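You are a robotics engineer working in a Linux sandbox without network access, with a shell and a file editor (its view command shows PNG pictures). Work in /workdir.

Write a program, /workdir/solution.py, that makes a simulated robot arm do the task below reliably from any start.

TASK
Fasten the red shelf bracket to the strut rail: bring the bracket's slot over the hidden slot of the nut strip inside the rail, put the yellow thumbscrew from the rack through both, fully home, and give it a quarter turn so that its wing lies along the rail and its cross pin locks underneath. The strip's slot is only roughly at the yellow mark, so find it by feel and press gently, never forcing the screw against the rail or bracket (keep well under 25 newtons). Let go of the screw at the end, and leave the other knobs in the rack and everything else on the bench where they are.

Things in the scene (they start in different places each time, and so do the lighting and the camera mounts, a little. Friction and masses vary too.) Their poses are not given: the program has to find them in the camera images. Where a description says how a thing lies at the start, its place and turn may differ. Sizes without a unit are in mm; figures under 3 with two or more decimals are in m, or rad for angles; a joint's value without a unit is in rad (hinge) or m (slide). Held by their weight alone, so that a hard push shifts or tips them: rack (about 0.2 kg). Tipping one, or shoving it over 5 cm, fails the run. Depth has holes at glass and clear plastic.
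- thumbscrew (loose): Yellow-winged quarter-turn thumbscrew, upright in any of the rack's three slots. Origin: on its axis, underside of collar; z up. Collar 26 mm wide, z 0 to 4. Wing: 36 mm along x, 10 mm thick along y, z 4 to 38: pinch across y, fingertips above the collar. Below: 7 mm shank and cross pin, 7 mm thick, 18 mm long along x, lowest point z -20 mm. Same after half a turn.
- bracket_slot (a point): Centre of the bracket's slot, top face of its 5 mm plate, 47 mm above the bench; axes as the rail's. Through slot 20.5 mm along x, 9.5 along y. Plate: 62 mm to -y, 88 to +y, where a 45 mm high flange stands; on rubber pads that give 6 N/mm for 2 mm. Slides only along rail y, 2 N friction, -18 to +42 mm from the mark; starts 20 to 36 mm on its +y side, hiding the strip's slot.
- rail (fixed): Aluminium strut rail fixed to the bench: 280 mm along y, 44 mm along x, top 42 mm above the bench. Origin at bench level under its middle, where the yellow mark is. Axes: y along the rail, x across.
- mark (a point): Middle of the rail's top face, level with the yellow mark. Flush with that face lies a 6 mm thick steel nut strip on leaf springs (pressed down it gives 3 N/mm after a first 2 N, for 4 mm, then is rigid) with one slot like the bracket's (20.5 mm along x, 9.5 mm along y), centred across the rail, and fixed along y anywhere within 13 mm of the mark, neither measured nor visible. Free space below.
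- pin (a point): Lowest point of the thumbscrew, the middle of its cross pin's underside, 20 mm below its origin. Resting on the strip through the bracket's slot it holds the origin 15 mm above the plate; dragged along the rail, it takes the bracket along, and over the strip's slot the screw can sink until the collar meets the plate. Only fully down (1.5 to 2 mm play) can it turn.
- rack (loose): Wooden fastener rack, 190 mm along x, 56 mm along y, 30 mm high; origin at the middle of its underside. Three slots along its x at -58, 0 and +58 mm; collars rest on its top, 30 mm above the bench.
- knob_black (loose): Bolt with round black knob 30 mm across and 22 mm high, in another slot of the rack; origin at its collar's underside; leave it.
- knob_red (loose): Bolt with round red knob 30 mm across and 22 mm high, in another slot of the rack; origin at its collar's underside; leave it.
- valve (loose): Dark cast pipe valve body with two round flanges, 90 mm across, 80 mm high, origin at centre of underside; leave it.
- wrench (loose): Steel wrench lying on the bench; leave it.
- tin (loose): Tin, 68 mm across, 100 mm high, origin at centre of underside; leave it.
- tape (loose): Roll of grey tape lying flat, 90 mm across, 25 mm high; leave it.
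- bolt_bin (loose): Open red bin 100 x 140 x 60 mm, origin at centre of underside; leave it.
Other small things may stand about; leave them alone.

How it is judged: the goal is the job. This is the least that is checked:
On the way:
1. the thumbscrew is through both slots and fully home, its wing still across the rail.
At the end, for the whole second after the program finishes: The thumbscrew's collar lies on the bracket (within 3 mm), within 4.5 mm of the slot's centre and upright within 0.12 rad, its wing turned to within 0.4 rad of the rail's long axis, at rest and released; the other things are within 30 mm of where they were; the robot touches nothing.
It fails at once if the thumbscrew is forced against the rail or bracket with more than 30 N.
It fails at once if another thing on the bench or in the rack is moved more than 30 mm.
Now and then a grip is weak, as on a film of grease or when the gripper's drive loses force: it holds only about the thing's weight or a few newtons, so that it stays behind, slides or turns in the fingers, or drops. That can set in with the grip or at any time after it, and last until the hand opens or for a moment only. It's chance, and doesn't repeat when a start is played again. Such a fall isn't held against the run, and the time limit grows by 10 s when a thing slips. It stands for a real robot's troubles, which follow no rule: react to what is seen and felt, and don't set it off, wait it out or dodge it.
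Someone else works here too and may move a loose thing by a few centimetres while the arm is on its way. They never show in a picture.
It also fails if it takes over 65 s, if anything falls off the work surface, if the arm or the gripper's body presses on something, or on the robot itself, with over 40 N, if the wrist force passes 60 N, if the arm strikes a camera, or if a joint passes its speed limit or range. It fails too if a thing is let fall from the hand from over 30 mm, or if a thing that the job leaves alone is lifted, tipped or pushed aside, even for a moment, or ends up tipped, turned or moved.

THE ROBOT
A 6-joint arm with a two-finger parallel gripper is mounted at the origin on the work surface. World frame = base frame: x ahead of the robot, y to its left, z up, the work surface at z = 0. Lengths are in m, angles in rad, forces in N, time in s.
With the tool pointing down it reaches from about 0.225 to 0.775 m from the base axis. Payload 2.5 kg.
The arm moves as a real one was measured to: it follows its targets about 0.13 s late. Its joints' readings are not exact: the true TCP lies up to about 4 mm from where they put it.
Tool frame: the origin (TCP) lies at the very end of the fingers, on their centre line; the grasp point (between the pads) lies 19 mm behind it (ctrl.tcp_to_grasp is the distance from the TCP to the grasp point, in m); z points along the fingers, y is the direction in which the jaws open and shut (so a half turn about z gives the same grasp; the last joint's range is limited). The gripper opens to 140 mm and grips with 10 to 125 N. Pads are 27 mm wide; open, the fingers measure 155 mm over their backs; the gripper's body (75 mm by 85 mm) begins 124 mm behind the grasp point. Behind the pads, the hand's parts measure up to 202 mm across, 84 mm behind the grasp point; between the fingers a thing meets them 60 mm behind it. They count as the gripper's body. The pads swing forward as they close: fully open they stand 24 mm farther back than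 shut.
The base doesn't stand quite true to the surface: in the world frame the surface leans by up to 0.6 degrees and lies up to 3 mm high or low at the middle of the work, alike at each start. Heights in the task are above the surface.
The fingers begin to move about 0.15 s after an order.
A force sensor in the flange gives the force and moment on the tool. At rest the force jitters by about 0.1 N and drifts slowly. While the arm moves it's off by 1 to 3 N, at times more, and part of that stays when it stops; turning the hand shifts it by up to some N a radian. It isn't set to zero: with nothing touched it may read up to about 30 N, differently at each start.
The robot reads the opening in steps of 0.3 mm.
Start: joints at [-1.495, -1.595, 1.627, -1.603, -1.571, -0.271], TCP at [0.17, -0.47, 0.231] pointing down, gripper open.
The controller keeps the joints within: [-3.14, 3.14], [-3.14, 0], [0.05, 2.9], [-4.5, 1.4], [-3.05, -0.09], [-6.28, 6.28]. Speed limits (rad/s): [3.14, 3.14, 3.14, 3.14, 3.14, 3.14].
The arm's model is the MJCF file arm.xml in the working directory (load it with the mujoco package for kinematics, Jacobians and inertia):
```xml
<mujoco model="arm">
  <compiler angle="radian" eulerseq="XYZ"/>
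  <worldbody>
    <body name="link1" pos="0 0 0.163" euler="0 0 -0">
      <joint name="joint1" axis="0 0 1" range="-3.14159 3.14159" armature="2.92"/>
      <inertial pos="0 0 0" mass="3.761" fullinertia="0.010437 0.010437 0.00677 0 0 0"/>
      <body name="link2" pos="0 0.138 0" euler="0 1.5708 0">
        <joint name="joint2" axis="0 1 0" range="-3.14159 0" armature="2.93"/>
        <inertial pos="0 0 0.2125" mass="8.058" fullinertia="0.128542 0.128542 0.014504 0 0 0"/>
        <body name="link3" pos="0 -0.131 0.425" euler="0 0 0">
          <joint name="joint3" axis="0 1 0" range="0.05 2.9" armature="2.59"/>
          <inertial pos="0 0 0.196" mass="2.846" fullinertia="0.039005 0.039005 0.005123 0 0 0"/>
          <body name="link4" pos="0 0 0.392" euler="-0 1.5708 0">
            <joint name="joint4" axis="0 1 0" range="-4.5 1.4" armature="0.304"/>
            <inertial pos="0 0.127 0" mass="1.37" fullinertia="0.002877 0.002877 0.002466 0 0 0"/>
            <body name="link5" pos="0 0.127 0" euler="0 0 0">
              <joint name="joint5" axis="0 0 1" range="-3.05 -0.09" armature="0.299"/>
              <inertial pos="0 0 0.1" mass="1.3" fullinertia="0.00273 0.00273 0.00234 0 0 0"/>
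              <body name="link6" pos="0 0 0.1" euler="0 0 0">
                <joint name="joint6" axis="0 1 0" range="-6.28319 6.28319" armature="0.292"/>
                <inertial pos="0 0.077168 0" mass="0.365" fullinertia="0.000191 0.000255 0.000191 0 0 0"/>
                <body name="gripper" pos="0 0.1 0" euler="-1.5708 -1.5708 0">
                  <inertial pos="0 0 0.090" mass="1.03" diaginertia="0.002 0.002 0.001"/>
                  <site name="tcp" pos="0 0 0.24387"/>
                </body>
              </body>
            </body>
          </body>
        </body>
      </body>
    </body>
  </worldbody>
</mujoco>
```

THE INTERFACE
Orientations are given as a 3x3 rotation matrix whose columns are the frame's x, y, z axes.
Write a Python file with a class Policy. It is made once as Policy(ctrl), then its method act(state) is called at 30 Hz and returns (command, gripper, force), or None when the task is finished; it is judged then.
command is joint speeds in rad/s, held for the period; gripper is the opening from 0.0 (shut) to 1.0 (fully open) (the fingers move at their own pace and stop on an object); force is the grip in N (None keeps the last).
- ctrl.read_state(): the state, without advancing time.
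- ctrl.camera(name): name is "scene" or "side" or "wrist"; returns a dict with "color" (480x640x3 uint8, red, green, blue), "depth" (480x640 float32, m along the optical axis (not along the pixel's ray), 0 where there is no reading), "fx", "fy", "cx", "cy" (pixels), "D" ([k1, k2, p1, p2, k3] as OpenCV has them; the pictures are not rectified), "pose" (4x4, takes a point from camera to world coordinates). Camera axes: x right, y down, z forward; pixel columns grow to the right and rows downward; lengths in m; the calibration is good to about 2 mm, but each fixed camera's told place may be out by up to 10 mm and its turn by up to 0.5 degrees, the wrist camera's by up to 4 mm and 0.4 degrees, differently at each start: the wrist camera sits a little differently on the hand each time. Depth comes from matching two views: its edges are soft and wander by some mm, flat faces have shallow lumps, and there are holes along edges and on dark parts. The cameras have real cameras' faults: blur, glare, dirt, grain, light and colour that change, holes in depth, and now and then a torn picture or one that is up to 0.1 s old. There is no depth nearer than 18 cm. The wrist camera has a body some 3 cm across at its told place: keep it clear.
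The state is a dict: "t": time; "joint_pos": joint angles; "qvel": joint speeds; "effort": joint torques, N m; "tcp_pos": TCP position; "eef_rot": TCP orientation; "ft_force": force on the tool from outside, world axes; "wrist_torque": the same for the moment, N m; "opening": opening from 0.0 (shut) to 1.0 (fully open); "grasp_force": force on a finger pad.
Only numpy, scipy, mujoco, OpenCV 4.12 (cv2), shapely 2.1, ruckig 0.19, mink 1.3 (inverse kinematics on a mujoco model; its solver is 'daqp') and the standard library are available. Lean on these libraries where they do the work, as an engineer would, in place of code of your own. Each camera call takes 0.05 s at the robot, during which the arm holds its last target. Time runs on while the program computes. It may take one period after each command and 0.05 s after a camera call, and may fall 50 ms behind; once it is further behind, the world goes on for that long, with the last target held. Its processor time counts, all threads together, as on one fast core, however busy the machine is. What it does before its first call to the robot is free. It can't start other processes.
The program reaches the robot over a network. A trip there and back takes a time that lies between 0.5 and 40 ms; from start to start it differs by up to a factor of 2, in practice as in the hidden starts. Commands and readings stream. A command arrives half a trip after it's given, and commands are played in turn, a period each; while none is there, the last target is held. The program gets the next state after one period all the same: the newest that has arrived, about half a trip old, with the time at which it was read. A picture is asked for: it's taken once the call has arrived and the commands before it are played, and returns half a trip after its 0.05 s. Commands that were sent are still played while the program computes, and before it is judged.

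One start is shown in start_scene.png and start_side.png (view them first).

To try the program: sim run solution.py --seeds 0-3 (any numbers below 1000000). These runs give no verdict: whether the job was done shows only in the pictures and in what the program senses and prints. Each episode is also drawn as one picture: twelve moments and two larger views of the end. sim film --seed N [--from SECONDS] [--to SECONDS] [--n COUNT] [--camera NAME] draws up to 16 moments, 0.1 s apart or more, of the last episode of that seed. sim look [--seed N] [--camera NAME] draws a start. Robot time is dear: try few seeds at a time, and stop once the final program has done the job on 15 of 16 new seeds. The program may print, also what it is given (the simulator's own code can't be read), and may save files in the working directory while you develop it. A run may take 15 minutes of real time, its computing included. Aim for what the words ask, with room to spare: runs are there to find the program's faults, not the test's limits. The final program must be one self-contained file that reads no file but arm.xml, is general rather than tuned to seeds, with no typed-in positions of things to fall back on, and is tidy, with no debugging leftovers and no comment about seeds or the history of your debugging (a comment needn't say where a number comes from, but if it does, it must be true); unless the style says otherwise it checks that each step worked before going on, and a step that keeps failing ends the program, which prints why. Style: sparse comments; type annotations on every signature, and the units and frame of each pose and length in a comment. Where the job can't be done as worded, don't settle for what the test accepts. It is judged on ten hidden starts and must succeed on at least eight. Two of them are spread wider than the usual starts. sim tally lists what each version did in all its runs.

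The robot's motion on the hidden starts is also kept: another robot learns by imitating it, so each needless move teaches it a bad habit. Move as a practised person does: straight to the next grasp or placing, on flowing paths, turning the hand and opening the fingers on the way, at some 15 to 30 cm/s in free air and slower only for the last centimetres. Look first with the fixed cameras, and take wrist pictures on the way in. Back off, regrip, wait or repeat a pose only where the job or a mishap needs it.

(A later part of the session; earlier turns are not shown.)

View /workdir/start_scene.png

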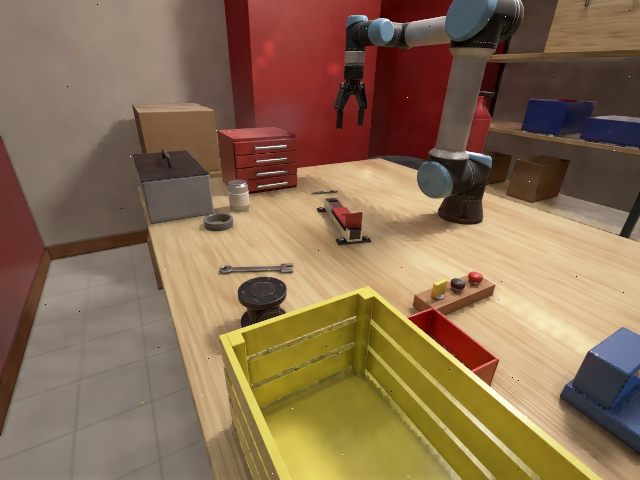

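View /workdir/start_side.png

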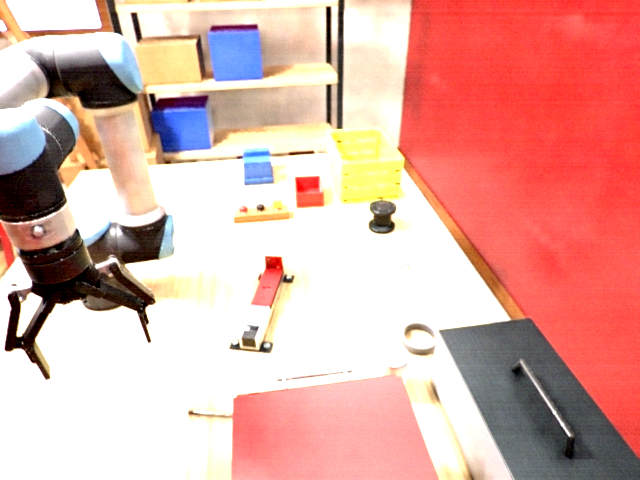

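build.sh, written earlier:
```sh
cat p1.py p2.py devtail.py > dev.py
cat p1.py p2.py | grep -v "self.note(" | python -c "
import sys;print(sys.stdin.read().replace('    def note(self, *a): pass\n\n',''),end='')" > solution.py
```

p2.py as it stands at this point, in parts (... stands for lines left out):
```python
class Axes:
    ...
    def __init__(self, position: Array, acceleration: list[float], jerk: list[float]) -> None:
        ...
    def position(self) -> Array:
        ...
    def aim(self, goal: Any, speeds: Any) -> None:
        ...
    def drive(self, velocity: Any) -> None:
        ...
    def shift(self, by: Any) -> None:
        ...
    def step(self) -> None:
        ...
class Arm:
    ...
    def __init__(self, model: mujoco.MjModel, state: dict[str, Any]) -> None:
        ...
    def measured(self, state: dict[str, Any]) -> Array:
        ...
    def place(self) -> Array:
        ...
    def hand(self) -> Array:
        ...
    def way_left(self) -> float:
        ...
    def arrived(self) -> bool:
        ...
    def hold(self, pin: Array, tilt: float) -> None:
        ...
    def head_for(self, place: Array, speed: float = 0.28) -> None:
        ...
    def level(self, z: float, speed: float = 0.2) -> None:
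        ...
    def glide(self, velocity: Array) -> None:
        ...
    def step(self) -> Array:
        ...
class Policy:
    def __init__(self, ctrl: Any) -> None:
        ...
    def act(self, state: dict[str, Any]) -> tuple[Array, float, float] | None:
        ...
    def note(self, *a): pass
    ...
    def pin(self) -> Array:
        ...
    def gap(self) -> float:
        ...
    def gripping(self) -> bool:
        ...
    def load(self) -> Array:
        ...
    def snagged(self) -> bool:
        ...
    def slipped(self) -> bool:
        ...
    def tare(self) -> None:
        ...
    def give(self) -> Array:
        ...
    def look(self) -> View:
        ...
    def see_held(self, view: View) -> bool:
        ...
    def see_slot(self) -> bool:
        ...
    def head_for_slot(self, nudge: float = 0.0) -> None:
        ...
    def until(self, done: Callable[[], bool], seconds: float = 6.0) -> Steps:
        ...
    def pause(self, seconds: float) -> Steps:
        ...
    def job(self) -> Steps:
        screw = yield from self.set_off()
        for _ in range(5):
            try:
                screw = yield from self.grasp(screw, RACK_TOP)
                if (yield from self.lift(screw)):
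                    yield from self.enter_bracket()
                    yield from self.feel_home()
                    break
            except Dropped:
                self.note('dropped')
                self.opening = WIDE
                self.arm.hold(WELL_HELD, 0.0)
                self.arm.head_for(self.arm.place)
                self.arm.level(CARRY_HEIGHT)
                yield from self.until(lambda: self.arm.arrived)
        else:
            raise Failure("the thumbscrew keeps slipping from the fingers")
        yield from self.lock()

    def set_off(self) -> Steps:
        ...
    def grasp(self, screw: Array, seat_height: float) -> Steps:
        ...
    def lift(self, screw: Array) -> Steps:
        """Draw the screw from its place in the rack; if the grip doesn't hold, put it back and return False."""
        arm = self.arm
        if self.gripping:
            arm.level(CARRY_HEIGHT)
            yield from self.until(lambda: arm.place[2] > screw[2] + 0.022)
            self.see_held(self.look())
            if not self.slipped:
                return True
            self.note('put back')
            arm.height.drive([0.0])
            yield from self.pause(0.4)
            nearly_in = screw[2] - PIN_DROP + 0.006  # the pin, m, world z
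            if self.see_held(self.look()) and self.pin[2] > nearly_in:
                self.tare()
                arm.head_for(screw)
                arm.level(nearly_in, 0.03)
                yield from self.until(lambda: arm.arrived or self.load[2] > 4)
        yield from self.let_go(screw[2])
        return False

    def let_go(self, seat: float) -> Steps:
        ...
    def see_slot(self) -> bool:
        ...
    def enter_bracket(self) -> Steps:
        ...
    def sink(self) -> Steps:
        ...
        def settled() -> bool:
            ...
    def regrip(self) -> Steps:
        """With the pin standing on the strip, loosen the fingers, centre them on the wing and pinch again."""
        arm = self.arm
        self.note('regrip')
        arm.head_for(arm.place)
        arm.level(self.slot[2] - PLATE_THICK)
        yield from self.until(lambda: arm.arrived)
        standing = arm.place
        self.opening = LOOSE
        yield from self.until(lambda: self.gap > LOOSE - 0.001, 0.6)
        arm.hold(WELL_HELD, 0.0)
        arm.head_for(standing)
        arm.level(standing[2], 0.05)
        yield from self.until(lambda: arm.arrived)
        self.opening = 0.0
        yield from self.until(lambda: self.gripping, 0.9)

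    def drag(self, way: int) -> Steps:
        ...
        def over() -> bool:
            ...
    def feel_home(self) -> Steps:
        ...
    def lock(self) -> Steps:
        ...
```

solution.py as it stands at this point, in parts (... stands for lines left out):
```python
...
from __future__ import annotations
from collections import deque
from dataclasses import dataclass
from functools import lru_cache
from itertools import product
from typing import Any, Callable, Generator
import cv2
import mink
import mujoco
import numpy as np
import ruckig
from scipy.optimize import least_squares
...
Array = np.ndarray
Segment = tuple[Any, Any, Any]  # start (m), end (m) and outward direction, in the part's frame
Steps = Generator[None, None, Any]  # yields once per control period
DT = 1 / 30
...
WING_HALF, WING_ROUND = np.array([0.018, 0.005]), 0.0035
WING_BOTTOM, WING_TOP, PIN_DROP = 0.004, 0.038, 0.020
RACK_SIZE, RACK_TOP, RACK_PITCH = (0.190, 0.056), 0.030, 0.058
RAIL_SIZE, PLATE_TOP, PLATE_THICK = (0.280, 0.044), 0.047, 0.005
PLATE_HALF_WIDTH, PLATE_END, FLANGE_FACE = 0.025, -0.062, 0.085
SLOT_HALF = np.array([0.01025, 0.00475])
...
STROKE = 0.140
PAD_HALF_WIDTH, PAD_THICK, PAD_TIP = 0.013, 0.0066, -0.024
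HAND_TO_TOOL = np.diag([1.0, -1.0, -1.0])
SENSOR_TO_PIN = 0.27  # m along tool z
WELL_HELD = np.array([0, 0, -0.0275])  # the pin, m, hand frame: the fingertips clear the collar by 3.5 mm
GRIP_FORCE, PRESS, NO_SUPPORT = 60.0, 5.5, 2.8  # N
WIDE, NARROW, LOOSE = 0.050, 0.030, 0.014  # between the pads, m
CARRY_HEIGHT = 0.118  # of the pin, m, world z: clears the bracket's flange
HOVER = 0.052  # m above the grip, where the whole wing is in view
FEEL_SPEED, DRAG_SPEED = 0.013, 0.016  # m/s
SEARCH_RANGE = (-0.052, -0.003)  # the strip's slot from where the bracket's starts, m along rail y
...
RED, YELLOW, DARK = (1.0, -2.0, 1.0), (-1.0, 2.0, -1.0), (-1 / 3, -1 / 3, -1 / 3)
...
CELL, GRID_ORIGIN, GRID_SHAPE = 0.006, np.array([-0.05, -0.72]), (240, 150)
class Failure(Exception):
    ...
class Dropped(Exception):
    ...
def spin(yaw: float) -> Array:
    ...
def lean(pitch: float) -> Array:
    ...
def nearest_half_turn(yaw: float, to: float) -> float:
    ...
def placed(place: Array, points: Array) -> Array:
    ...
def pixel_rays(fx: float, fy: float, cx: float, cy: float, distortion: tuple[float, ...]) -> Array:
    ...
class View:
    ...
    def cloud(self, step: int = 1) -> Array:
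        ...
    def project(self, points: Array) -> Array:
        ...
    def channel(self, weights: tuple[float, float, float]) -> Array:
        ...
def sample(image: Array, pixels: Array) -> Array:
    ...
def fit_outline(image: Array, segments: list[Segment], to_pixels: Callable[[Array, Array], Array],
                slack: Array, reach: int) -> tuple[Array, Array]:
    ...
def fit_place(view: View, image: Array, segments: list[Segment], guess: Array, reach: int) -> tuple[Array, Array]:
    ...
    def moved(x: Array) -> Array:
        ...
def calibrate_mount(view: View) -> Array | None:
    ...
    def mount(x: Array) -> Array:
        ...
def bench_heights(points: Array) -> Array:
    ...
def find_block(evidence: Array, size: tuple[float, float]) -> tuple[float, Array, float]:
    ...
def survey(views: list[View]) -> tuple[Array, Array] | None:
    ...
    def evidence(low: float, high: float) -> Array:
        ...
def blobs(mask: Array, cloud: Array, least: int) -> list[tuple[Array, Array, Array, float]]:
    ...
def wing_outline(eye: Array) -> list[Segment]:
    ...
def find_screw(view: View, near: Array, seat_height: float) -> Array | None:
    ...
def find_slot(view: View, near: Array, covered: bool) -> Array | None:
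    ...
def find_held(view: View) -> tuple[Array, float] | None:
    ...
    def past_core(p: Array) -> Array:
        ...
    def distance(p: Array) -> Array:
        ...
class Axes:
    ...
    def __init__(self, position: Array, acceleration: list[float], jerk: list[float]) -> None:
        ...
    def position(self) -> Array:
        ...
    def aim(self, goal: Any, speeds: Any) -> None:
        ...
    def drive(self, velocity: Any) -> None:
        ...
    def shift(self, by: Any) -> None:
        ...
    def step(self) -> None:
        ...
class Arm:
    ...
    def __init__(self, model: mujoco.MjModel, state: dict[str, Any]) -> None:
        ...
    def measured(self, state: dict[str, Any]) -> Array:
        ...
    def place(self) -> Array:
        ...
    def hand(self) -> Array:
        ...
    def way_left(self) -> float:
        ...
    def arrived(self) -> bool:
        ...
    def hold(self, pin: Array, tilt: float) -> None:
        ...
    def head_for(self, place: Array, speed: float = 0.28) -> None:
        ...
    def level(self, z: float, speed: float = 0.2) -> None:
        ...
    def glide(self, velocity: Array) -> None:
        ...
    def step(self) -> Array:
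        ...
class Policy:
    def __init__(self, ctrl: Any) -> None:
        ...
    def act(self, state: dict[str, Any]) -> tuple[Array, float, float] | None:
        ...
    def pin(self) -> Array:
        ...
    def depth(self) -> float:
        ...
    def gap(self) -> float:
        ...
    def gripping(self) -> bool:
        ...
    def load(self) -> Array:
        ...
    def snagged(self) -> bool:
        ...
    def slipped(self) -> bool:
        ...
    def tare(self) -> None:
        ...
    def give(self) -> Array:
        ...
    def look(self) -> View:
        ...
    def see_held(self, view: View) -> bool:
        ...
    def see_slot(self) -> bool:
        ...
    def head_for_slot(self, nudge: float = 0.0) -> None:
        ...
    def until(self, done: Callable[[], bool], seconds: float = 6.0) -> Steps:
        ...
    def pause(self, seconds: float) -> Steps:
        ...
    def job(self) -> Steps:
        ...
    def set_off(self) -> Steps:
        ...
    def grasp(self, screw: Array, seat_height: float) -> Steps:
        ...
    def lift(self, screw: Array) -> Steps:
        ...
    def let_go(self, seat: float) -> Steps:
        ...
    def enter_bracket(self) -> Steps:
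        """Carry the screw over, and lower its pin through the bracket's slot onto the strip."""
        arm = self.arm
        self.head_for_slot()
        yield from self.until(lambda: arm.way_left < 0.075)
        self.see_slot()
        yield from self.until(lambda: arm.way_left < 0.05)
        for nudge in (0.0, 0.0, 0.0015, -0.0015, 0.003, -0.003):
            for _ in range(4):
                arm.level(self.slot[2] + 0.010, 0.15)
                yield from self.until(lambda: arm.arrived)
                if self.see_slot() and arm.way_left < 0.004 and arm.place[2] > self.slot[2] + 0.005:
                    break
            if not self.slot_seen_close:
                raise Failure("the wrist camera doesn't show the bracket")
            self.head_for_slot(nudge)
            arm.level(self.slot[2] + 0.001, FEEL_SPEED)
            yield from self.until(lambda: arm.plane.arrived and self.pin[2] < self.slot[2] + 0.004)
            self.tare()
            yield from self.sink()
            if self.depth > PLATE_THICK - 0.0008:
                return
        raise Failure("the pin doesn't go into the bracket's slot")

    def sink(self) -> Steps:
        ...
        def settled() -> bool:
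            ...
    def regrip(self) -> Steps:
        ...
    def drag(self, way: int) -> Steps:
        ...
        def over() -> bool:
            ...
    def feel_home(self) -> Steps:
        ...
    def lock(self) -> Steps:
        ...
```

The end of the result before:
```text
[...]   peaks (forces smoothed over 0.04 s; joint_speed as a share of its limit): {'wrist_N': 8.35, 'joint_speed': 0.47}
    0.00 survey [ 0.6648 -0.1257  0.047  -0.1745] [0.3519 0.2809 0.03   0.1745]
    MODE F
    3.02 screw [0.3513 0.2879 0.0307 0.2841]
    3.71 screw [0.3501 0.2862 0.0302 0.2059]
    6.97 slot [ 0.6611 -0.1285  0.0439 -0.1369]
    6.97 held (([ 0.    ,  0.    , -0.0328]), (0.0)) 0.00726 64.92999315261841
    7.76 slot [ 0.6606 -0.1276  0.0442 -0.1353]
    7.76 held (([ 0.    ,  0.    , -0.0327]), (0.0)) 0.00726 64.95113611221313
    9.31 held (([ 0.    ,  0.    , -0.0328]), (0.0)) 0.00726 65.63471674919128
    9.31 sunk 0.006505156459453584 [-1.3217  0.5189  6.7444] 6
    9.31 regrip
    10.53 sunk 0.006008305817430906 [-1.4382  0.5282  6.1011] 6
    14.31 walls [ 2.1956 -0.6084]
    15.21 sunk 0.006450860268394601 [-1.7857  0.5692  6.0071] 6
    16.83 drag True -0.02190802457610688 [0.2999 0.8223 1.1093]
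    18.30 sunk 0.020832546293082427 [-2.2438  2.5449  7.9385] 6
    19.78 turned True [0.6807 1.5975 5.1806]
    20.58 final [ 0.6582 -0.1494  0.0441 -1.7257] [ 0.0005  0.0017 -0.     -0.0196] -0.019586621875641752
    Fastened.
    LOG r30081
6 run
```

```bash
cd /workdir; python - <<'E'
s=open('p2.py').read()
s=s.replace("self.note('dropped')",'print("The thumbscrew has left the fingers; looking for it in the rack.")')
s=s.replace("self.note('put back')",'print("The grip slipped while lifting; putting the thumbscrew back.")')
s=s.replace("self.note('regrip')",'print("The grip slipped; regripping on the strip.")')
s=s.replace("""                return
        raise Failure("the pin doesn't go""","""                return
            print("The pin met the plate; trying again.")
        raise Failure("the pin doesn't go""")
open('p2.py','w').write(s)
E
sh build.sh; cat solution.py; awk 'length>120' solution.py
```

```text
"""Fasten the shelf bracket to the strut rail with the quarter-turn thumbscrew.

Lengths are in m, angles in rad and forces in N. A "place" is (x, y, z, yaw) in the world frame.
The hand frame is the tool frame turned half about x, so that its z is up when the tool points down.
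"""
from __future__ import annotations

from collections import deque
from dataclasses import dataclass
from functools import lru_cache
from itertools import product
from typing import Any, Callable, Generator

import cv2
import mink
import mujoco
import numpy as np
import ruckig
from scipy.optimize import least_squares

cv2.setNumThreads(1)

Array = np.ndarray
Segment = tuple[Any, Any, Any]  # start (m), end (m) and outward direction, in the part's frame
Steps = Generator[None, None, Any]  # yields once per control period

DT = 1 / 30

# Parts, m, each in its own frame.
WING_HALF, WING_ROUND = np.array([0.018, 0.005]), 0.0035
WING_BOTTOM, WING_TOP, PIN_DROP = 0.004, 0.038, 0.020
RACK_SIZE, RACK_TOP, RACK_PITCH = (0.190, 0.056), 0.030, 0.058
RAIL_SIZE, PLATE_TOP, PLATE_THICK = (0.280, 0.044), 0.047, 0.005
PLATE_HALF_WIDTH, PLATE_END, FLANGE_FACE = 0.025, -0.062, 0.085
SLOT_HALF = np.array([0.01025, 0.00475])

# Gripper, m, tool frame; the pads' figures are those of the fully open hand.
STROKE = 0.140
PAD_HALF_WIDTH, PAD_THICK, PAD_TIP = 0.013, 0.0066, -0.024
HAND_TO_TOOL = np.diag([1.0, -1.0, -1.0])
SENSOR_TO_PIN = 0.27  # m along tool z
WELL_HELD = np.array([0, 0, -0.0275])  # the pin, m, hand frame: the fingertips clear the collar by 3.5 mm

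GRIP_FORCE, PRESS, NO_SUPPORT = 60.0, 5.5, 2.8  # N
WIDE, NARROW, LOOSE = 0.050, 0.030, 0.014  # between the pads, m
CARRY_HEIGHT = 0.118  # of the pin, m, world z: clears the bracket's flange
HOVER = 0.052  # m above the grip, where the whole wing is in view
FEEL_SPEED, DRAG_SPEED = 0.013, 0.016  # m/s
SEARCH_RANGE = (-0.052, -0.003)  # the strip's slot from where the bracket's starts, m along rail y

# Mixes of red, green and blue; wood and bare metal come out low in the first two.
RED, YELLOW, DARK = (1.0, -2.0, 1.0), (-1.0, 2.0, -1.0), (-1 / 3, -1 / 3, -1 / 3)

# Top-down grid for the fixed cameras, m, world frame.
CELL, GRID_ORIGIN, GRID_SHAPE = 0.006, np.array([-0.05, -0.72]), (240, 150)


class Failure(Exception):
    """A step that cannot be made to work."""


class Dropped(Exception):
    """The thumbscrew is no longer between the fingers."""


def spin(yaw: float) -> Array:
    """Rotation by yaw (rad) about z."""
    c, s = np.cos(yaw), np.sin(yaw)
    return np.array([[c, -s, 0], [s, c, 0], [0, 0, 1]])


def lean(pitch: float) -> Array:
    """Rotation by pitch (rad) about y."""
    c, s = np.cos(pitch), np.sin(pitch)
    return np.array([[c, 0, s], [0, 1, 0], [-s, 0, c]])


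def nearest_half_turn(yaw: float, to: float) -> float:
    """The angle (rad) nearest `to` that equals yaw up to half turns."""
    return to + (yaw - to + np.pi / 2) % np.pi - np.pi / 2


def placed(place: Array, points: Array) -> Array:
    """Points (m) of a part's frame in the frame in which its place is given."""
    return points @ spin(place[3]).T + place[:3]


@lru_cache(maxsize=None)
def pixel_rays(fx: float, fy: float, cx: float, cy: float, distortion: tuple[float, ...]) -> Array:
    """Each pixel's ray at unit depth, camera frame."""
    matrix = np.array([[fx, 0, cx], [0, fy, cy], [0, 0, 1]])
    pixels = np.dstack(np.meshgrid(np.arange(640.0), np.arange(480.0))).reshape(-1, 1, 2)
    flat = cv2.undistortPoints(pixels, matrix, np.array(distortion)).reshape(480, 640, 2)
    return np.dstack([flat, np.ones((480, 640))]).astype(np.float32)


@dataclass
class View:
    shot: dict[str, Any]
    pose: Array  # 4x4, m, camera to world (to the tool or hand frame, for what moves with the hand)

    def cloud(self, step: int = 1) -> Array:
        """Every step-th pixel's point, m, in the pose's frame; NaN where there is no depth."""
        s = self.shot
        rays = pixel_rays(s["fx"], s["fy"], s["cx"], s["cy"], tuple(s["D"]))[::step, ::step]
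        depth = s["depth"][::step, ::step]
        points = rays * np.where(depth > 0, depth, np.nan)[..., None]
        return cv2.transform(points, self.pose[:3])

    def project(self, points: Array) -> Array:
        """Pixels of points (m) given in the pose's frame."""
        s = self.shot
        matrix = np.array([[s["fx"], 0, s["cx"]], [0, s["fy"], s["cy"]], [0, 0, 1]])
        local = (points - self.pose[:3, 3]) @ self.pose[:3, :3]
        return cv2.projectPoints(local, np.zeros(3), np.zeros(3), matrix, s["D"])[0][:, 0]

    def channel(self, weights: tuple[float, float, float]) -> Array:
        mixed = cv2.transform(self.shot["color"].astype(np.float32), np.array([weights]))
        return cv2.GaussianBlur(mixed, (0, 0), 0.8)


def sample(image: Array, pixels: Array) -> Array:
    return cv2.remap(image, pixels.astype(np.float32), None, cv2.INTER_LINEAR, borderMode=cv2.BORDER_REPLICATE)


def fit_outline(image: Array, segments: list[Segment], to_pixels: Callable[[Array, Array], Array],
                slack: Array, reach: int) -> tuple[Array, Array]:
    """Fit a model's edges to where `image` falls off outwards, up to `reach` pixels away.

    to_pixels(parameters, model points in m) projects the model; the parameters start at zero and
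    are expected within `slack`. Returns them and, for each segment, the share of it that fits.
    """
    start, end, out = (np.array(part, float) for part in zip(*segments))
    count = 10
    points = (start[:, None] + (end - start)[:, None] * np.linspace(0.15, 0.85, count)[:, None]).reshape(-1, 3)
    along, out = np.repeat(end - start, count, 0) * 0.01, np.repeat(out, count, 0) * 1e-3
    x = np.zeros(len(slack))
    pixels = to_pixels(x, points)
    normal = (to_pixels(x, points + along) - pixels)[:, ::-1] * [1, -1]
    normal *= np.sign(((to_pixels(x, points + out) - pixels) * normal).sum(1))[:, None]
    normal /= np.linalg.norm(normal, axis=1, keepdims=True) + 1e-12
    jacobian = np.stack([((to_pixels(dx, points) - pixels) * normal).sum(1) for dx in np.diag(slack)], 1)

    shifts = np.array(list(product(range(-reach, reach + 1), repeat=2)))[:, None]
    steps = sample(image, pixels + shifts - 1.5 * normal) - sample(image, pixels + shifts + 1.5 * normal)
    shift = shifts[np.sqrt(np.maximum(steps, 0)).sum(1).argmax()]

    offsets = np.arange(-5, 5.01, 0.25)
    profile = sample(image, (pixels + shift)[:, None] + normal[:, None] * offsets[:, None])
    fall, offsets = profile[:, :-8] - profile[:, 8:], offsets[4:-4]
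    peak = fall.max(1)
    weight = np.maximum(fall - 0.6 * peak[:, None], 0) * (abs(offsets - offsets[fall.argmax(1), None]) < 2)
    seen = (shift * normal).sum(1) + (weight @ offsets) / (weight.sum(1) + 1e-9)
    clear = peak > max(2.0, 0.2 * np.percentile(peak, 75))

    # A last column lets the whole outline swell or shrink, as blur and exposure make it.
    jacobian = np.c_[jacobian, np.full(len(seen), 0.3)]
    system = np.vstack([jacobian[clear], 0.3 * np.eye(len(slack) + 1)])
    wanted = np.r_[seen[clear], x, 0]
    x = np.r_[x, 0]
    for loss in ("soft_l1", "cauchy"):
        x = least_squares(lambda v: system @ v - wanted, x, jac=lambda v: system, loss=loss, f_scale=0.7).x
    fits = clear & (abs(jacobian @ x - seen) < 1.3)
    return x[:-1] * slack, fits.reshape(-1, count).mean(1)


def fit_place(view: View, image: Array, segments: list[Segment], guess: Array, reach: int) -> tuple[Array, Array]:
    """Refine a part's place in x, y and yaw; also returns how well each edge fits."""
    def moved(x: Array) -> Array:
        return guess + [x[0], x[1], 0, x[2]]

    x, fits = fit_outline(image, segments, lambda x, p: view.project(placed(moved(x), p)),
                          np.array([0.005, 0.005, 0.06]), reach)
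    return moved(x), fits


def calibrate_mount(view: View) -> Array | None:
    """The wrist camera's true pose (4x4, m, tool frame), from the open fingers' outline."""
    segments = []
    w, z = PAD_HALF_WIDTH, PAD_TIP
    for side in (1, -1):
        inner, outer = side * STROKE / 2, side * (STROKE / 2 + PAD_THICK)
        segments += [((-w, inner, z), (w, inner, z), (0, 0, 1)),
                     ((w, inner, z), (w, outer, z), (0, 0, 1)),
                     ((w, outer, z), (w, outer, z - 0.035), (1, 0, 0)),
                     ((-w, inner, z), (-w, inner, z - 0.030), (-1, 0, 0))]

    def mount(x: Array) -> Array:
        pose = view.pose.copy()
        pose[:3, :3] = spin(x[3]) @ pose[:3, :3]
        pose[:3, 3] += x[:3]
        return pose

    x, fits = fit_outline(view.channel(DARK), segments, lambda x, p: View(view.shot, mount(x)).project(p),
                          np.array([0.004, 0.004, 0.004, 0.005]), 15)
    return mount(x) if min(fits[:4].mean(), fits[4:].mean()) > 0.6 and abs(x[:3]).max() < 0.008 else None


def bench_heights(points: Array) -> Array:
    """Height (m) of each world point above the bench plane fitted to them."""
    flat = points.reshape(-1, 3)[::13]
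    flat = flat[(abs(flat[:, 2]) < 0.03) & (np.hypot(flat[:, 0], flat[:, 1]) < 0.85)]
    basis = np.c_[flat[:, :2], np.ones(len(flat))]
    error = flat[:, 2] - (np.median(flat[:, 2]) if len(flat) else 0)
    for band in (0.015, 0.008, 0.004):
        near = abs(error) < band
        plane = np.linalg.lstsq(basis[near], flat[near, 2], rcond=None)[0]
        error = flat[:, 2] - basis @ plane
    return points[..., 2] - points[..., :2] @ plane[:2] - plane[2]


def find_block(evidence: Array, size: tuple[float, float]) -> tuple[float, Array, float]:
    """Best match of a free-standing block of this size (m) on the grid: score, centre (m, world), heading (rad)."""
    n = int((size[0] / 2 + 0.03) / CELL)
    x, y = np.meshgrid(*[np.arange(-n, n + 1) * CELL] * 2)
    matches = []
    for heading in np.arange(0, np.pi, np.pi / 36):
        c, s = np.cos(heading), np.sin(heading)
        outside = np.maximum(abs(x * c + y * s) - size[0] / 2, abs(y * c - x * s) - size[1] / 2)
        core, ring = outside < 0, (outside > 0.005) & (outside < 0.022)
        kernel = (core / core.sum() - ring / ring.sum()).astype(np.float32)
        _, score, _, cell = cv2.minMaxLoc(cv2.filter2D(evidence, -1, kernel))
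        matches.append((score, GRID_ORIGIN + (np.array(cell) + 0.5) * CELL, heading))
    return max(matches, key=lambda match: match[0])


def survey(views: list[View]) -> tuple[Array, Array] | None:
    """Rough places of the bracket's slot and of the thumbscrew, from the fixed cameras."""
    maps, clouds, yellows = [], [], []
    for view in views:
        cloud = view.cloud()
        cells = (cloud[..., :2] - GRID_ORIGIN) / CELL
        keep = ((cells[..., 0] >= 0) & (cells[..., 0] < GRID_SHAPE[1]) & (cells[..., 1] >= 0)
                & (cells[..., 1] < GRID_SHAPE[0]) & (abs(cloud[..., 2]) < 0.2))
        points, (col, row) = cloud[keep], cells[keep].astype(int).T
        points[:, 2] = bench_heights(points)
        heights = np.full(GRID_SHAPE, -1, np.float32)
        np.maximum.at(heights, (row, col), points[:, 2])
        raised = (points[:, 2] > 0.04) & (points[:, 2] < 0.1)
        rgb = view.shot["color"][keep][raised].astype(np.float32)
        maps.append(heights)
        clouds.append(points[raised])
        yellows.append((rgb @ YELLOW) / (rgb.max(1) + 20))
    points, yellow = np.vstack(clouds), np.concatenate(yellows)

    def evidence(low: float, high: float) -> Array:
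        """Per cell: cameras that see it between low and high (m above the bench), less those that see bench."""
        return sum(((h > low) & (h < high)).astype(np.float32) - (abs(h) < 0.013) for h in maps)

    rail_score, centre, heading = find_block(evidence(0.034, 0.058), RAIL_SIZE)
    axes = spin(heading)[:2, :2]
    local = (points[:, :2] - centre) @ axes
    flange = local[(abs(abs(local[:, 0]) - 0.115) < 0.035) & (abs(local[:, 1]) < 0.025) & (points[:, 2] > 0.065), 0]
    if rail_score < 1.0 or len(flange) < 10:
        return None
    side = np.sign(np.median(flange))
    slot_xy = centre + axes[:, 0] * (np.median(flange) - side * FLANGE_FACE)
    slot = np.r_[slot_xy, PLATE_TOP, heading - side * np.pi / 2]

    grid = (np.dstack(np.meshgrid(np.arange(GRID_SHAPE[1]), np.arange(GRID_SHAPE[0]))) + 0.5) * CELL + GRID_ORIGIN
    off_rail = (abs((grid - centre) @ axes) > [0.15, 0.035]).any(2)
    rack_score, centre, heading = find_block(np.where(off_rail, evidence(0.021, 0.072), -1), RACK_SIZE)
    seats = centre + np.outer([-RACK_PITCH, 0, RACK_PITCH], spin(heading)[:2, 0])
    near = [np.linalg.norm(points[:, :2] - seat, axis=1) < 0.027 for seat in seats]
    votes = [np.sum(yellow[n] > 0.2) + 0.2 * np.sum(points[n, 2] > 0.06) for n in near]
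    if rack_score < 1.0:
        return None
    return slot, np.r_[seats[np.argmax(votes)], RACK_TOP, heading]


def blobs(mask: Array, cloud: Array, least: int) -> list[tuple[Array, Array, Array, float]]:
    """For each patch of the mask: its pixels, then centre (m, world), size (m) and heading (rad) from above."""
    _, labels = cv2.connectedComponents(cv2.dilate(mask.astype(np.uint8), np.ones((9, 9), np.uint8)))
    found = []
    for label in np.flatnonzero(np.bincount(labels[mask]) >= least):
        patch = mask & (labels == label)
        centre, size, angle = cv2.minAreaRect(cloud[patch][:, :2] * 1000)
        heading = np.radians(angle + (0 if size[0] > size[1] else 90))
        found.append((patch, np.array(centre) / 1000, np.sort(size)[::-1] / 1000, heading))
    return found


def wing_outline(eye: Array) -> list[Segment]:
    """The outline of the wing, a box with rounded edges, as seen from eye (m, screw frame)."""
    low, high = np.r_[-WING_HALF, WING_BOTTOM] + WING_ROUND, np.r_[WING_HALF, WING_TOP] - WING_ROUND
    corner, unit = np.array([low, high]), np.eye(3)
    facing = np.array([eye < low, eye > high])
    segments = []
    for (a, b, c), i, j in product([(0, 1, 2), (0, 2, 1), (1, 2, 0)], (0, 1), (0, 1)):
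        if facing[i, a] != facing[j, b]:
            edge = unit[a] * corner[i, a] + unit[b] * corner[j, b]
            out = np.cross(unit[c], edge - eye)
            out *= np.sign(out[a] * (2 * i - 1) + out[b] * (2 * j - 1)) / np.linalg.norm(out)
            edge += out * WING_ROUND
            segments.append((edge + unit[c] * low[c], edge + unit[c] * high[c], out))
    return segments


def find_screw(view: View, near: Array, seat_height: float) -> Array | None:
    """Place of the upright screw nearest the place `near` whose collar is seat_height (m) above the bench."""
    cloud, yellow = view.cloud(2), view.channel(YELLOW)
    above = bench_heights(cloud) - seat_height
    seat = cloud[abs(above) < 0.003]
    tops = []
    for patch, centre, size, heading in blobs(abs(above - WING_TOP + 0.002) < 0.008, cloud, 25):
        around = seat[np.linalg.norm(seat[:, :2] - centre, axis=1) < 0.03]
        away = np.linalg.norm(centre - near[:2])
        if (0.02 < size[0] < 0.046 and size[1] < 0.018 and len(around) > 0.7 * patch.sum() and away < 0.16
                and yellow[::2, ::2][patch].mean() > -15):
< truncated lines 310-496 >
...ml_path("arm.xml")
        self.script: Steps | None = None
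        self.opening = STROKE  # m between the pads, as ordered
        self.slot = np.zeros(4)  # place of the bracket's slot, once found
        self.slot_seen_close = False
        self.told_mount = self.mount = np.eye(4)  # wrist camera to tool, m: as told and as calibrated
        self.wrenches: deque[Array] = deque(maxlen=6)  # N and N m, world axes
        self.zero = np.zeros(6)

    def act(self, state: dict[str, Any]) -> tuple[Array, float, float] | None:
        self.state = state
        self.wrenches.append(np.r_[state["ft_force"], state["wrist_torque"]])
        if self.script is None:
            self.arm = Arm(self.model, state)
            self.script = self.job()
        try:
            next(self.script)
        except StopIteration:
            return None
        except (Failure, Dropped) as why:
            print(f"Stopped: {why}")
            return None
        return self.arm.step(), self.opening / STROKE, GRIP_FORCE

    # Senses

    @property
    def pin(self) -> Array:
        """Where the pin is, m, world."""
        return self.arm.measured(self.state)

    @property
    def depth(self) -> float:
        """Of the pin below the plate's top, m."""
        return self.slot[2] - self.pin[2]

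    @property
    def gap(self) -> float:
        """Between the pads, m."""
        return self.state["opening"] * STROKE

    @property
    def gripping(self) -> bool:
        return self.state["grasp_force"] > GRIP_FORCE / 2 and 0.005 < self.gap < 0.012

    @property
    def load(self) -> Array:
        """Force on the pin (N, world); sideways it comes from the moment, which is the steadier reading."""
        _, _, up, about_x, about_y, _ = self.wrenches[-1] - self.zero
        lever = self.state["eef_rot"][:, 2] * SENSOR_TO_PIN
        return np.array([(about_y + lever[0] * up) / lever[2], (lever[1] * up - about_x) / lever[2], up])

    @property
    def snagged(self) -> bool:
        """A jump in twist (its zero drifts as the hand turns), or a heavy sideways load."""
        return abs(self.wrenches[-1][5] - self.wrenches[-3][5]) > 0.35 or np.linalg.norm(self.load[:2]) > 16

    @property
    def slipped(self) -> bool:
        return bool(np.linalg.norm(self.arm.pin - WELL_HELD) > 0.003 or self.arm.tilt != 0 or not self.gripping)

    def tare(self) -> None:
        self.zero = np.mean(self.wrenches, axis=0)

    def give(self) -> Array:
        """Level velocity (m/s, world) that yields to a sideways load greater than sliding friction."""
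        side = self.load * [1, 1, 0]
        size = np.linalg.norm(side) + 1e-9
        return side / size * np.clip((size - 3.5) * 0.0005, 0, 0.005)

    def look(self) -> View:
        shot = self.ctrl.camera("wrist")
        return View(shot, shot["pose"] @ np.linalg.inv(self.told_mount) @ self.mount)

    def see_held(self, view: View) -> bool:
        """Update how the screw lies in the hand; False if the picture doesn't show that."""
        mount = self.mount.copy()
        mount[:3] = HAND_TO_TOOL @ mount[:3]
        held = find_held(View(view.shot, mount))
        if held is not None:
            self.arm.hold(*held)
        return held is not None

    def see_slot(self) -> bool:
        """Update the slot's place and the screw's lie from one picture, and head for the slot."""
        view = self.look()
        seen = find_slot(view, self.slot, covered=self.arm.way_left < 0.02)
        if seen is not None:
            self.slot, self.slot_seen_close = seen, True
        self.see_held(view)
        self.head_for_slot()
        return seen is not None

    # Moves

    def head_for_slot(self, nudge: float = 0.0) -> None:
        """Head for the bracket's slot, or nudge (m) beside its centre along rail x."""
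        target = placed(self.slot, np.array([nudge, 0, 0]))
        self.arm.head_for(np.r_[target, nearest_half_turn(self.slot[3], self.arm.place[3])])

    def until(self, done: Callable[[], bool], seconds: float = 6.0) -> Steps:
        """Let the motion run until done() or the time is up; returns which."""
        for _ in range(round(seconds / DT)):
            yield
            if self.opening == 0 and self.gap < 0.003:
                raise Dropped("the fingers have shut on nothing")
            if done():
                return True
        return False

    def pause(self, seconds: float) -> Steps:
        yield from self.until(lambda: False, seconds)

    # The job

    def job(self) -> Steps:
        screw = yield from self.set_off()
        for _ in range(5):
            try:
                screw = yield from self.grasp(screw, RACK_TOP)
                if (yield from self.lift(screw)):
                    yield from self.enter_bracket()
                    yield from self.feel_home()
                    break
            except Dropped:
                print("The thumbscrew has left the fingers; looking for it in the rack.")
                self.opening = WIDE
                self.arm.hold(WELL_HELD, 0.0)
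                self.arm.head_for(self.arm.place)
                self.arm.level(CARRY_HEIGHT)
                yield from self.until(lambda: self.arm.arrived)
        else:
            raise Failure("the thumbscrew keeps slipping from the fingers")
        yield from self.lock()

    def set_off(self) -> Steps:
        """Find the bracket's slot and the screw roughly, and start for the screw; returns its place."""
        for _ in range(3):
            shots = [self.ctrl.camera(name) for name in ("scene", "side")]
            found = survey([View(shot, shot["pose"]) for shot in shots])
            if found is not None:
                break
        else:
            raise Failure("the fixed cameras don't show the rail and the rack")
        self.slot, screw = found
        screw[3] = nearest_half_turn(screw[3], nearest_half_turn(self.slot[3], 0.0))

        shot = self.ctrl.camera("wrist")
        tool = np.eye(4)
        tool[:3, :3], tool[:3, 3] = self.state["eef_rot"], self.state["tcp_pos"]
        self.told_mount = np.linalg.inv(tool) @ shot["pose"]
        self.arm.head_for(screw)
        self.arm.level(CARRY_HEIGHT, 0.035)
        for _ in range(4):
            self.mount = calibrate_mount(View(shot, self.told_mount))
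            if self.mount is not None:
                return screw
            yield from self.pause(0.35)
            shot = self.ctrl.camera("wrist")
        raise Failure("the wrist camera doesn't show the fingers")

    def grasp(self, screw: Array, seat_height: float) -> Steps:
        """Close in by eye on the screw seated seat_height (m) above the bench and pinch it; returns its place."""
        arm = self.arm
        self.opening = WIDE
        arm.head_for(screw)
        far = arm.way_left > 0.075
        yield from self.until(lambda: arm.way_left < 0.075 if far else arm.arrived)
        for _ in range(6):
            seen = find_screw(self.look(), screw, seat_height)
            if seen is not None:
                lined_up = arm.arrived and np.linalg.norm(seen[:2] - arm.place[:2]) < 0.007
                screw, self.opening = seen, WIDE
                arm.head_for(screw)
                if lined_up:
                    break
                arm.level(screw[2] - PIN_DROP + HOVER, 0.15)
            elif arm.arrived:
                self.opening = 2 * WIDE
                arm.level(CARRY_HEIGHT)
            yield from self.until(lambda: arm.arrived)
        else:
            raise Failure("the thumbscrew isn't standing in its slot")

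        self.opening = NARROW
        self.tare()
        arm.level(screw[2] - PIN_DROP, 0.1)
        yield from self.until(lambda: arm.arrived or self.load[2] > 10)
        if arm.arrived:
            self.opening = 0.0
            yield from self.until(lambda: self.gripping, 0.9)
        return screw

    def lift(self, screw: Array) -> Steps:
        """Draw the screw from its place in the rack; if the grip doesn't hold, put it back and return False."""
        arm = self.arm
        if self.gripping:
            arm.level(CARRY_HEIGHT)
            yield from self.until(lambda: arm.place[2] > screw[2] + 0.022)
            self.see_held(self.look())
            if not self.slipped:
                return True
            print("The grip slipped while lifting; putting the thumbscrew back.")
            arm.height.drive([0.0])
            yield from self.pause(0.4)
            nearly_in = screw[2] - PIN_DROP + 0.006  # the pin, m, world z
            if self.see_held(self.look()) and self.pin[2] > nearly_in:
                self.tare()
                arm.head_for(screw)
                arm.level(nearly_in, 0.03)
                yield from self.until(lambda: arm.arrived or self.load[2] > 4)
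        yield from self.let_go(screw[2])
        return False

    def let_go(self, seat: float) -> Steps:
        """Open the hand and rise to hover over a screw whose collar is at z = seat (m, world)."""
        arm = self.arm
        self.opening = WIDE
        arm.hold(WELL_HELD, 0.0)
        arm.level(self.pin[2])
        yield from self.until(lambda: self.gap > LOOSE, 1.0)
        arm.head_for(arm.place)
        arm.level(seat - PIN_DROP + HOVER, 0.15)
        yield from self.until(lambda: arm.arrived)

    def enter_bracket(self) -> Steps:
        """Carry the screw over, and lower its pin through the bracket's slot onto the strip."""
        arm = self.arm
        self.head_for_slot()
        yield from self.until(lambda: arm.way_left < 0.075)
        self.see_slot()
        yield from self.until(lambda: arm.way_left < 0.05)
        for nudge in (0.0, 0.0, 0.0015, -0.0015, 0.003, -0.003):
            for _ in range(4):
                arm.level(self.slot[2] + 0.010, 0.15)
                yield from self.until(lambda: arm.arrived)
                if self.see_slot() and arm.way_left < 0.004 and arm.place[2] > self.slot[2] + 0.005:
                    break
            if not self.slot_seen_close:
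                raise Failure("the wrist camera doesn't show the bracket")
            self.head_for_slot(nudge)
            arm.level(self.slot[2] + 0.001, FEEL_SPEED)
            yield from self.until(lambda: arm.plane.arrived and self.pin[2] < self.slot[2] + 0.004)
            self.tare()
            yield from self.sink()
            if self.depth > PLATE_THICK - 0.0008:
                return
            print("The pin met the plate; trying again.")
        raise Failure("the pin doesn't go into the bracket's slot")

    def sink(self) -> Steps:
        """Lower the screw, yielding sideways, until it bears on something; then see how it lies in the hand."""
        arm = self.arm
        floor = self.slot[2] - PIN_DROP - 0.010  # m, world z
        bearing = 0  # periods in contact
        arm.level(floor, FEEL_SPEED)

        def settled() -> bool:
            nonlocal bearing
            arm.glide(self.give())
            if bearing and self.load[2] < 2.0:
                bearing = 0
                arm.level(floor, FEEL_SPEED)
            elif bearing:
                bearing += 1
            elif self.load[2] > 3.5:
                bearing = 1
                arm.level(self.pin[2] - 0.0008)
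            return bearing > (20 if self.give().any() else 5) or (not bearing and arm.height.arrived)

        yield from self.until(settled)
        arm.glide(np.zeros(3))
        arm.level(arm.place[2])
        self.see_held(self.look())

    def regrip(self) -> Steps:
        """With the pin standing on the strip, loosen the fingers, centre them on the wing and pinch again."""
        arm = self.arm
        print("The grip slipped; regripping on the strip.")
        arm.head_for(arm.place)
        arm.level(self.slot[2] - PLATE_THICK)
        yield from self.until(lambda: arm.arrived)
        standing = arm.place
        self.opening = LOOSE
        yield from self.until(lambda: self.gap > LOOSE - 0.001, 0.6)
        arm.hold(WELL_HELD, 0.0)
        arm.head_for(standing)
        arm.level(standing[2], 0.05)
        yield from self.until(lambda: arm.arrived)
        self.opening = 0.0
        yield from self.until(lambda: self.gripping, 0.9)

    def drag(self, way: int) -> Steps:
        """Slide the lightly pressed pin along way * rail y; False if it ends at a stop or out of range."""
        arm = self.arm
        across, along = spin(self.slot[3]).T[:2]
        end = SEARCH_RANGE[way > 0]

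        def over() -> bool:
            arm.glide(way * DRAG_SPEED * along + (self.give() @ across) * across)
            arm.height.drive([np.clip((self.load[2] - PRESS) * 0.0004, -0.002, 0.005)])
            return (self.load[2] < NO_SUPPORT or -way * (self.load @ along) > 10 or not self.gripping
                    or way * ((self.pin - self.slot[:3]) @ along - end) > 0)

        yield from self.until(over)
        hollow = self.load[2] < NO_SUPPORT or not self.gripping
        # The support goes about 2 mm before the pin is over the slot's middle.
        rest = self.pin + way * along * (0.0018 if hollow else -0.001)
        arm.head_for(np.r_[rest, arm.place[3]])
        arm.level(arm.place[2] - 0.001, FEEL_SPEED)
        yield from self.until(lambda: arm.plane.arrived)
        return hollow

    def feel_home(self) -> Steps:
        """Drag the bracket with the pin until that sinks through the strip and the collar meets the plate."""
        way, regripped = -1, False
        for _ in range(8):
            if self.depth > PIN_DROP - 0.0015:
                return
            if self.depth < 0.002:
                raise Failure("the pin has come out of the bracket's slot")
            regripped = self.slipped and self.depth < 2 * PLATE_THICK and not (regripped and self.gripping)
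            if regripped:
                yield from self.regrip()
            elif not (yield from self.drag(way)):
                way = -way
            yield from self.sink()
        raise Failure("the strip's slot wasn't found")

    def lock(self) -> Steps:
        """Turn the wing along the rail, let go, and check by eye that it is seated and turned."""
        arm = self.arm
        goal = nearest_half_turn(self.slot[3], arm.place[3]) - np.pi / 2
        for _ in range(3):
            arm.head_for(np.r_[arm.place[:3], goal])
            yield from self.until(lambda: arm.arrived or self.snagged)
            screw = np.r_[arm.place[:2], self.slot[2], arm.place[3]]
            arm.head_for(screw)
            yield from self.let_go(self.slot[2])
            for _ in range(3):
                seen = find_screw(self.look(), screw, PLATE_TOP)
                if seen is not None:
                    break
            else:
                raise Failure("the thumbscrew isn't seen seated on the bracket")
            if abs(seen[3] - goal) < 0.25:
                print("Fastened.")
                return
            yield from self.grasp(seen, PLATE_TOP)
        raise Failure("the thumbscrew doesn't turn")
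```

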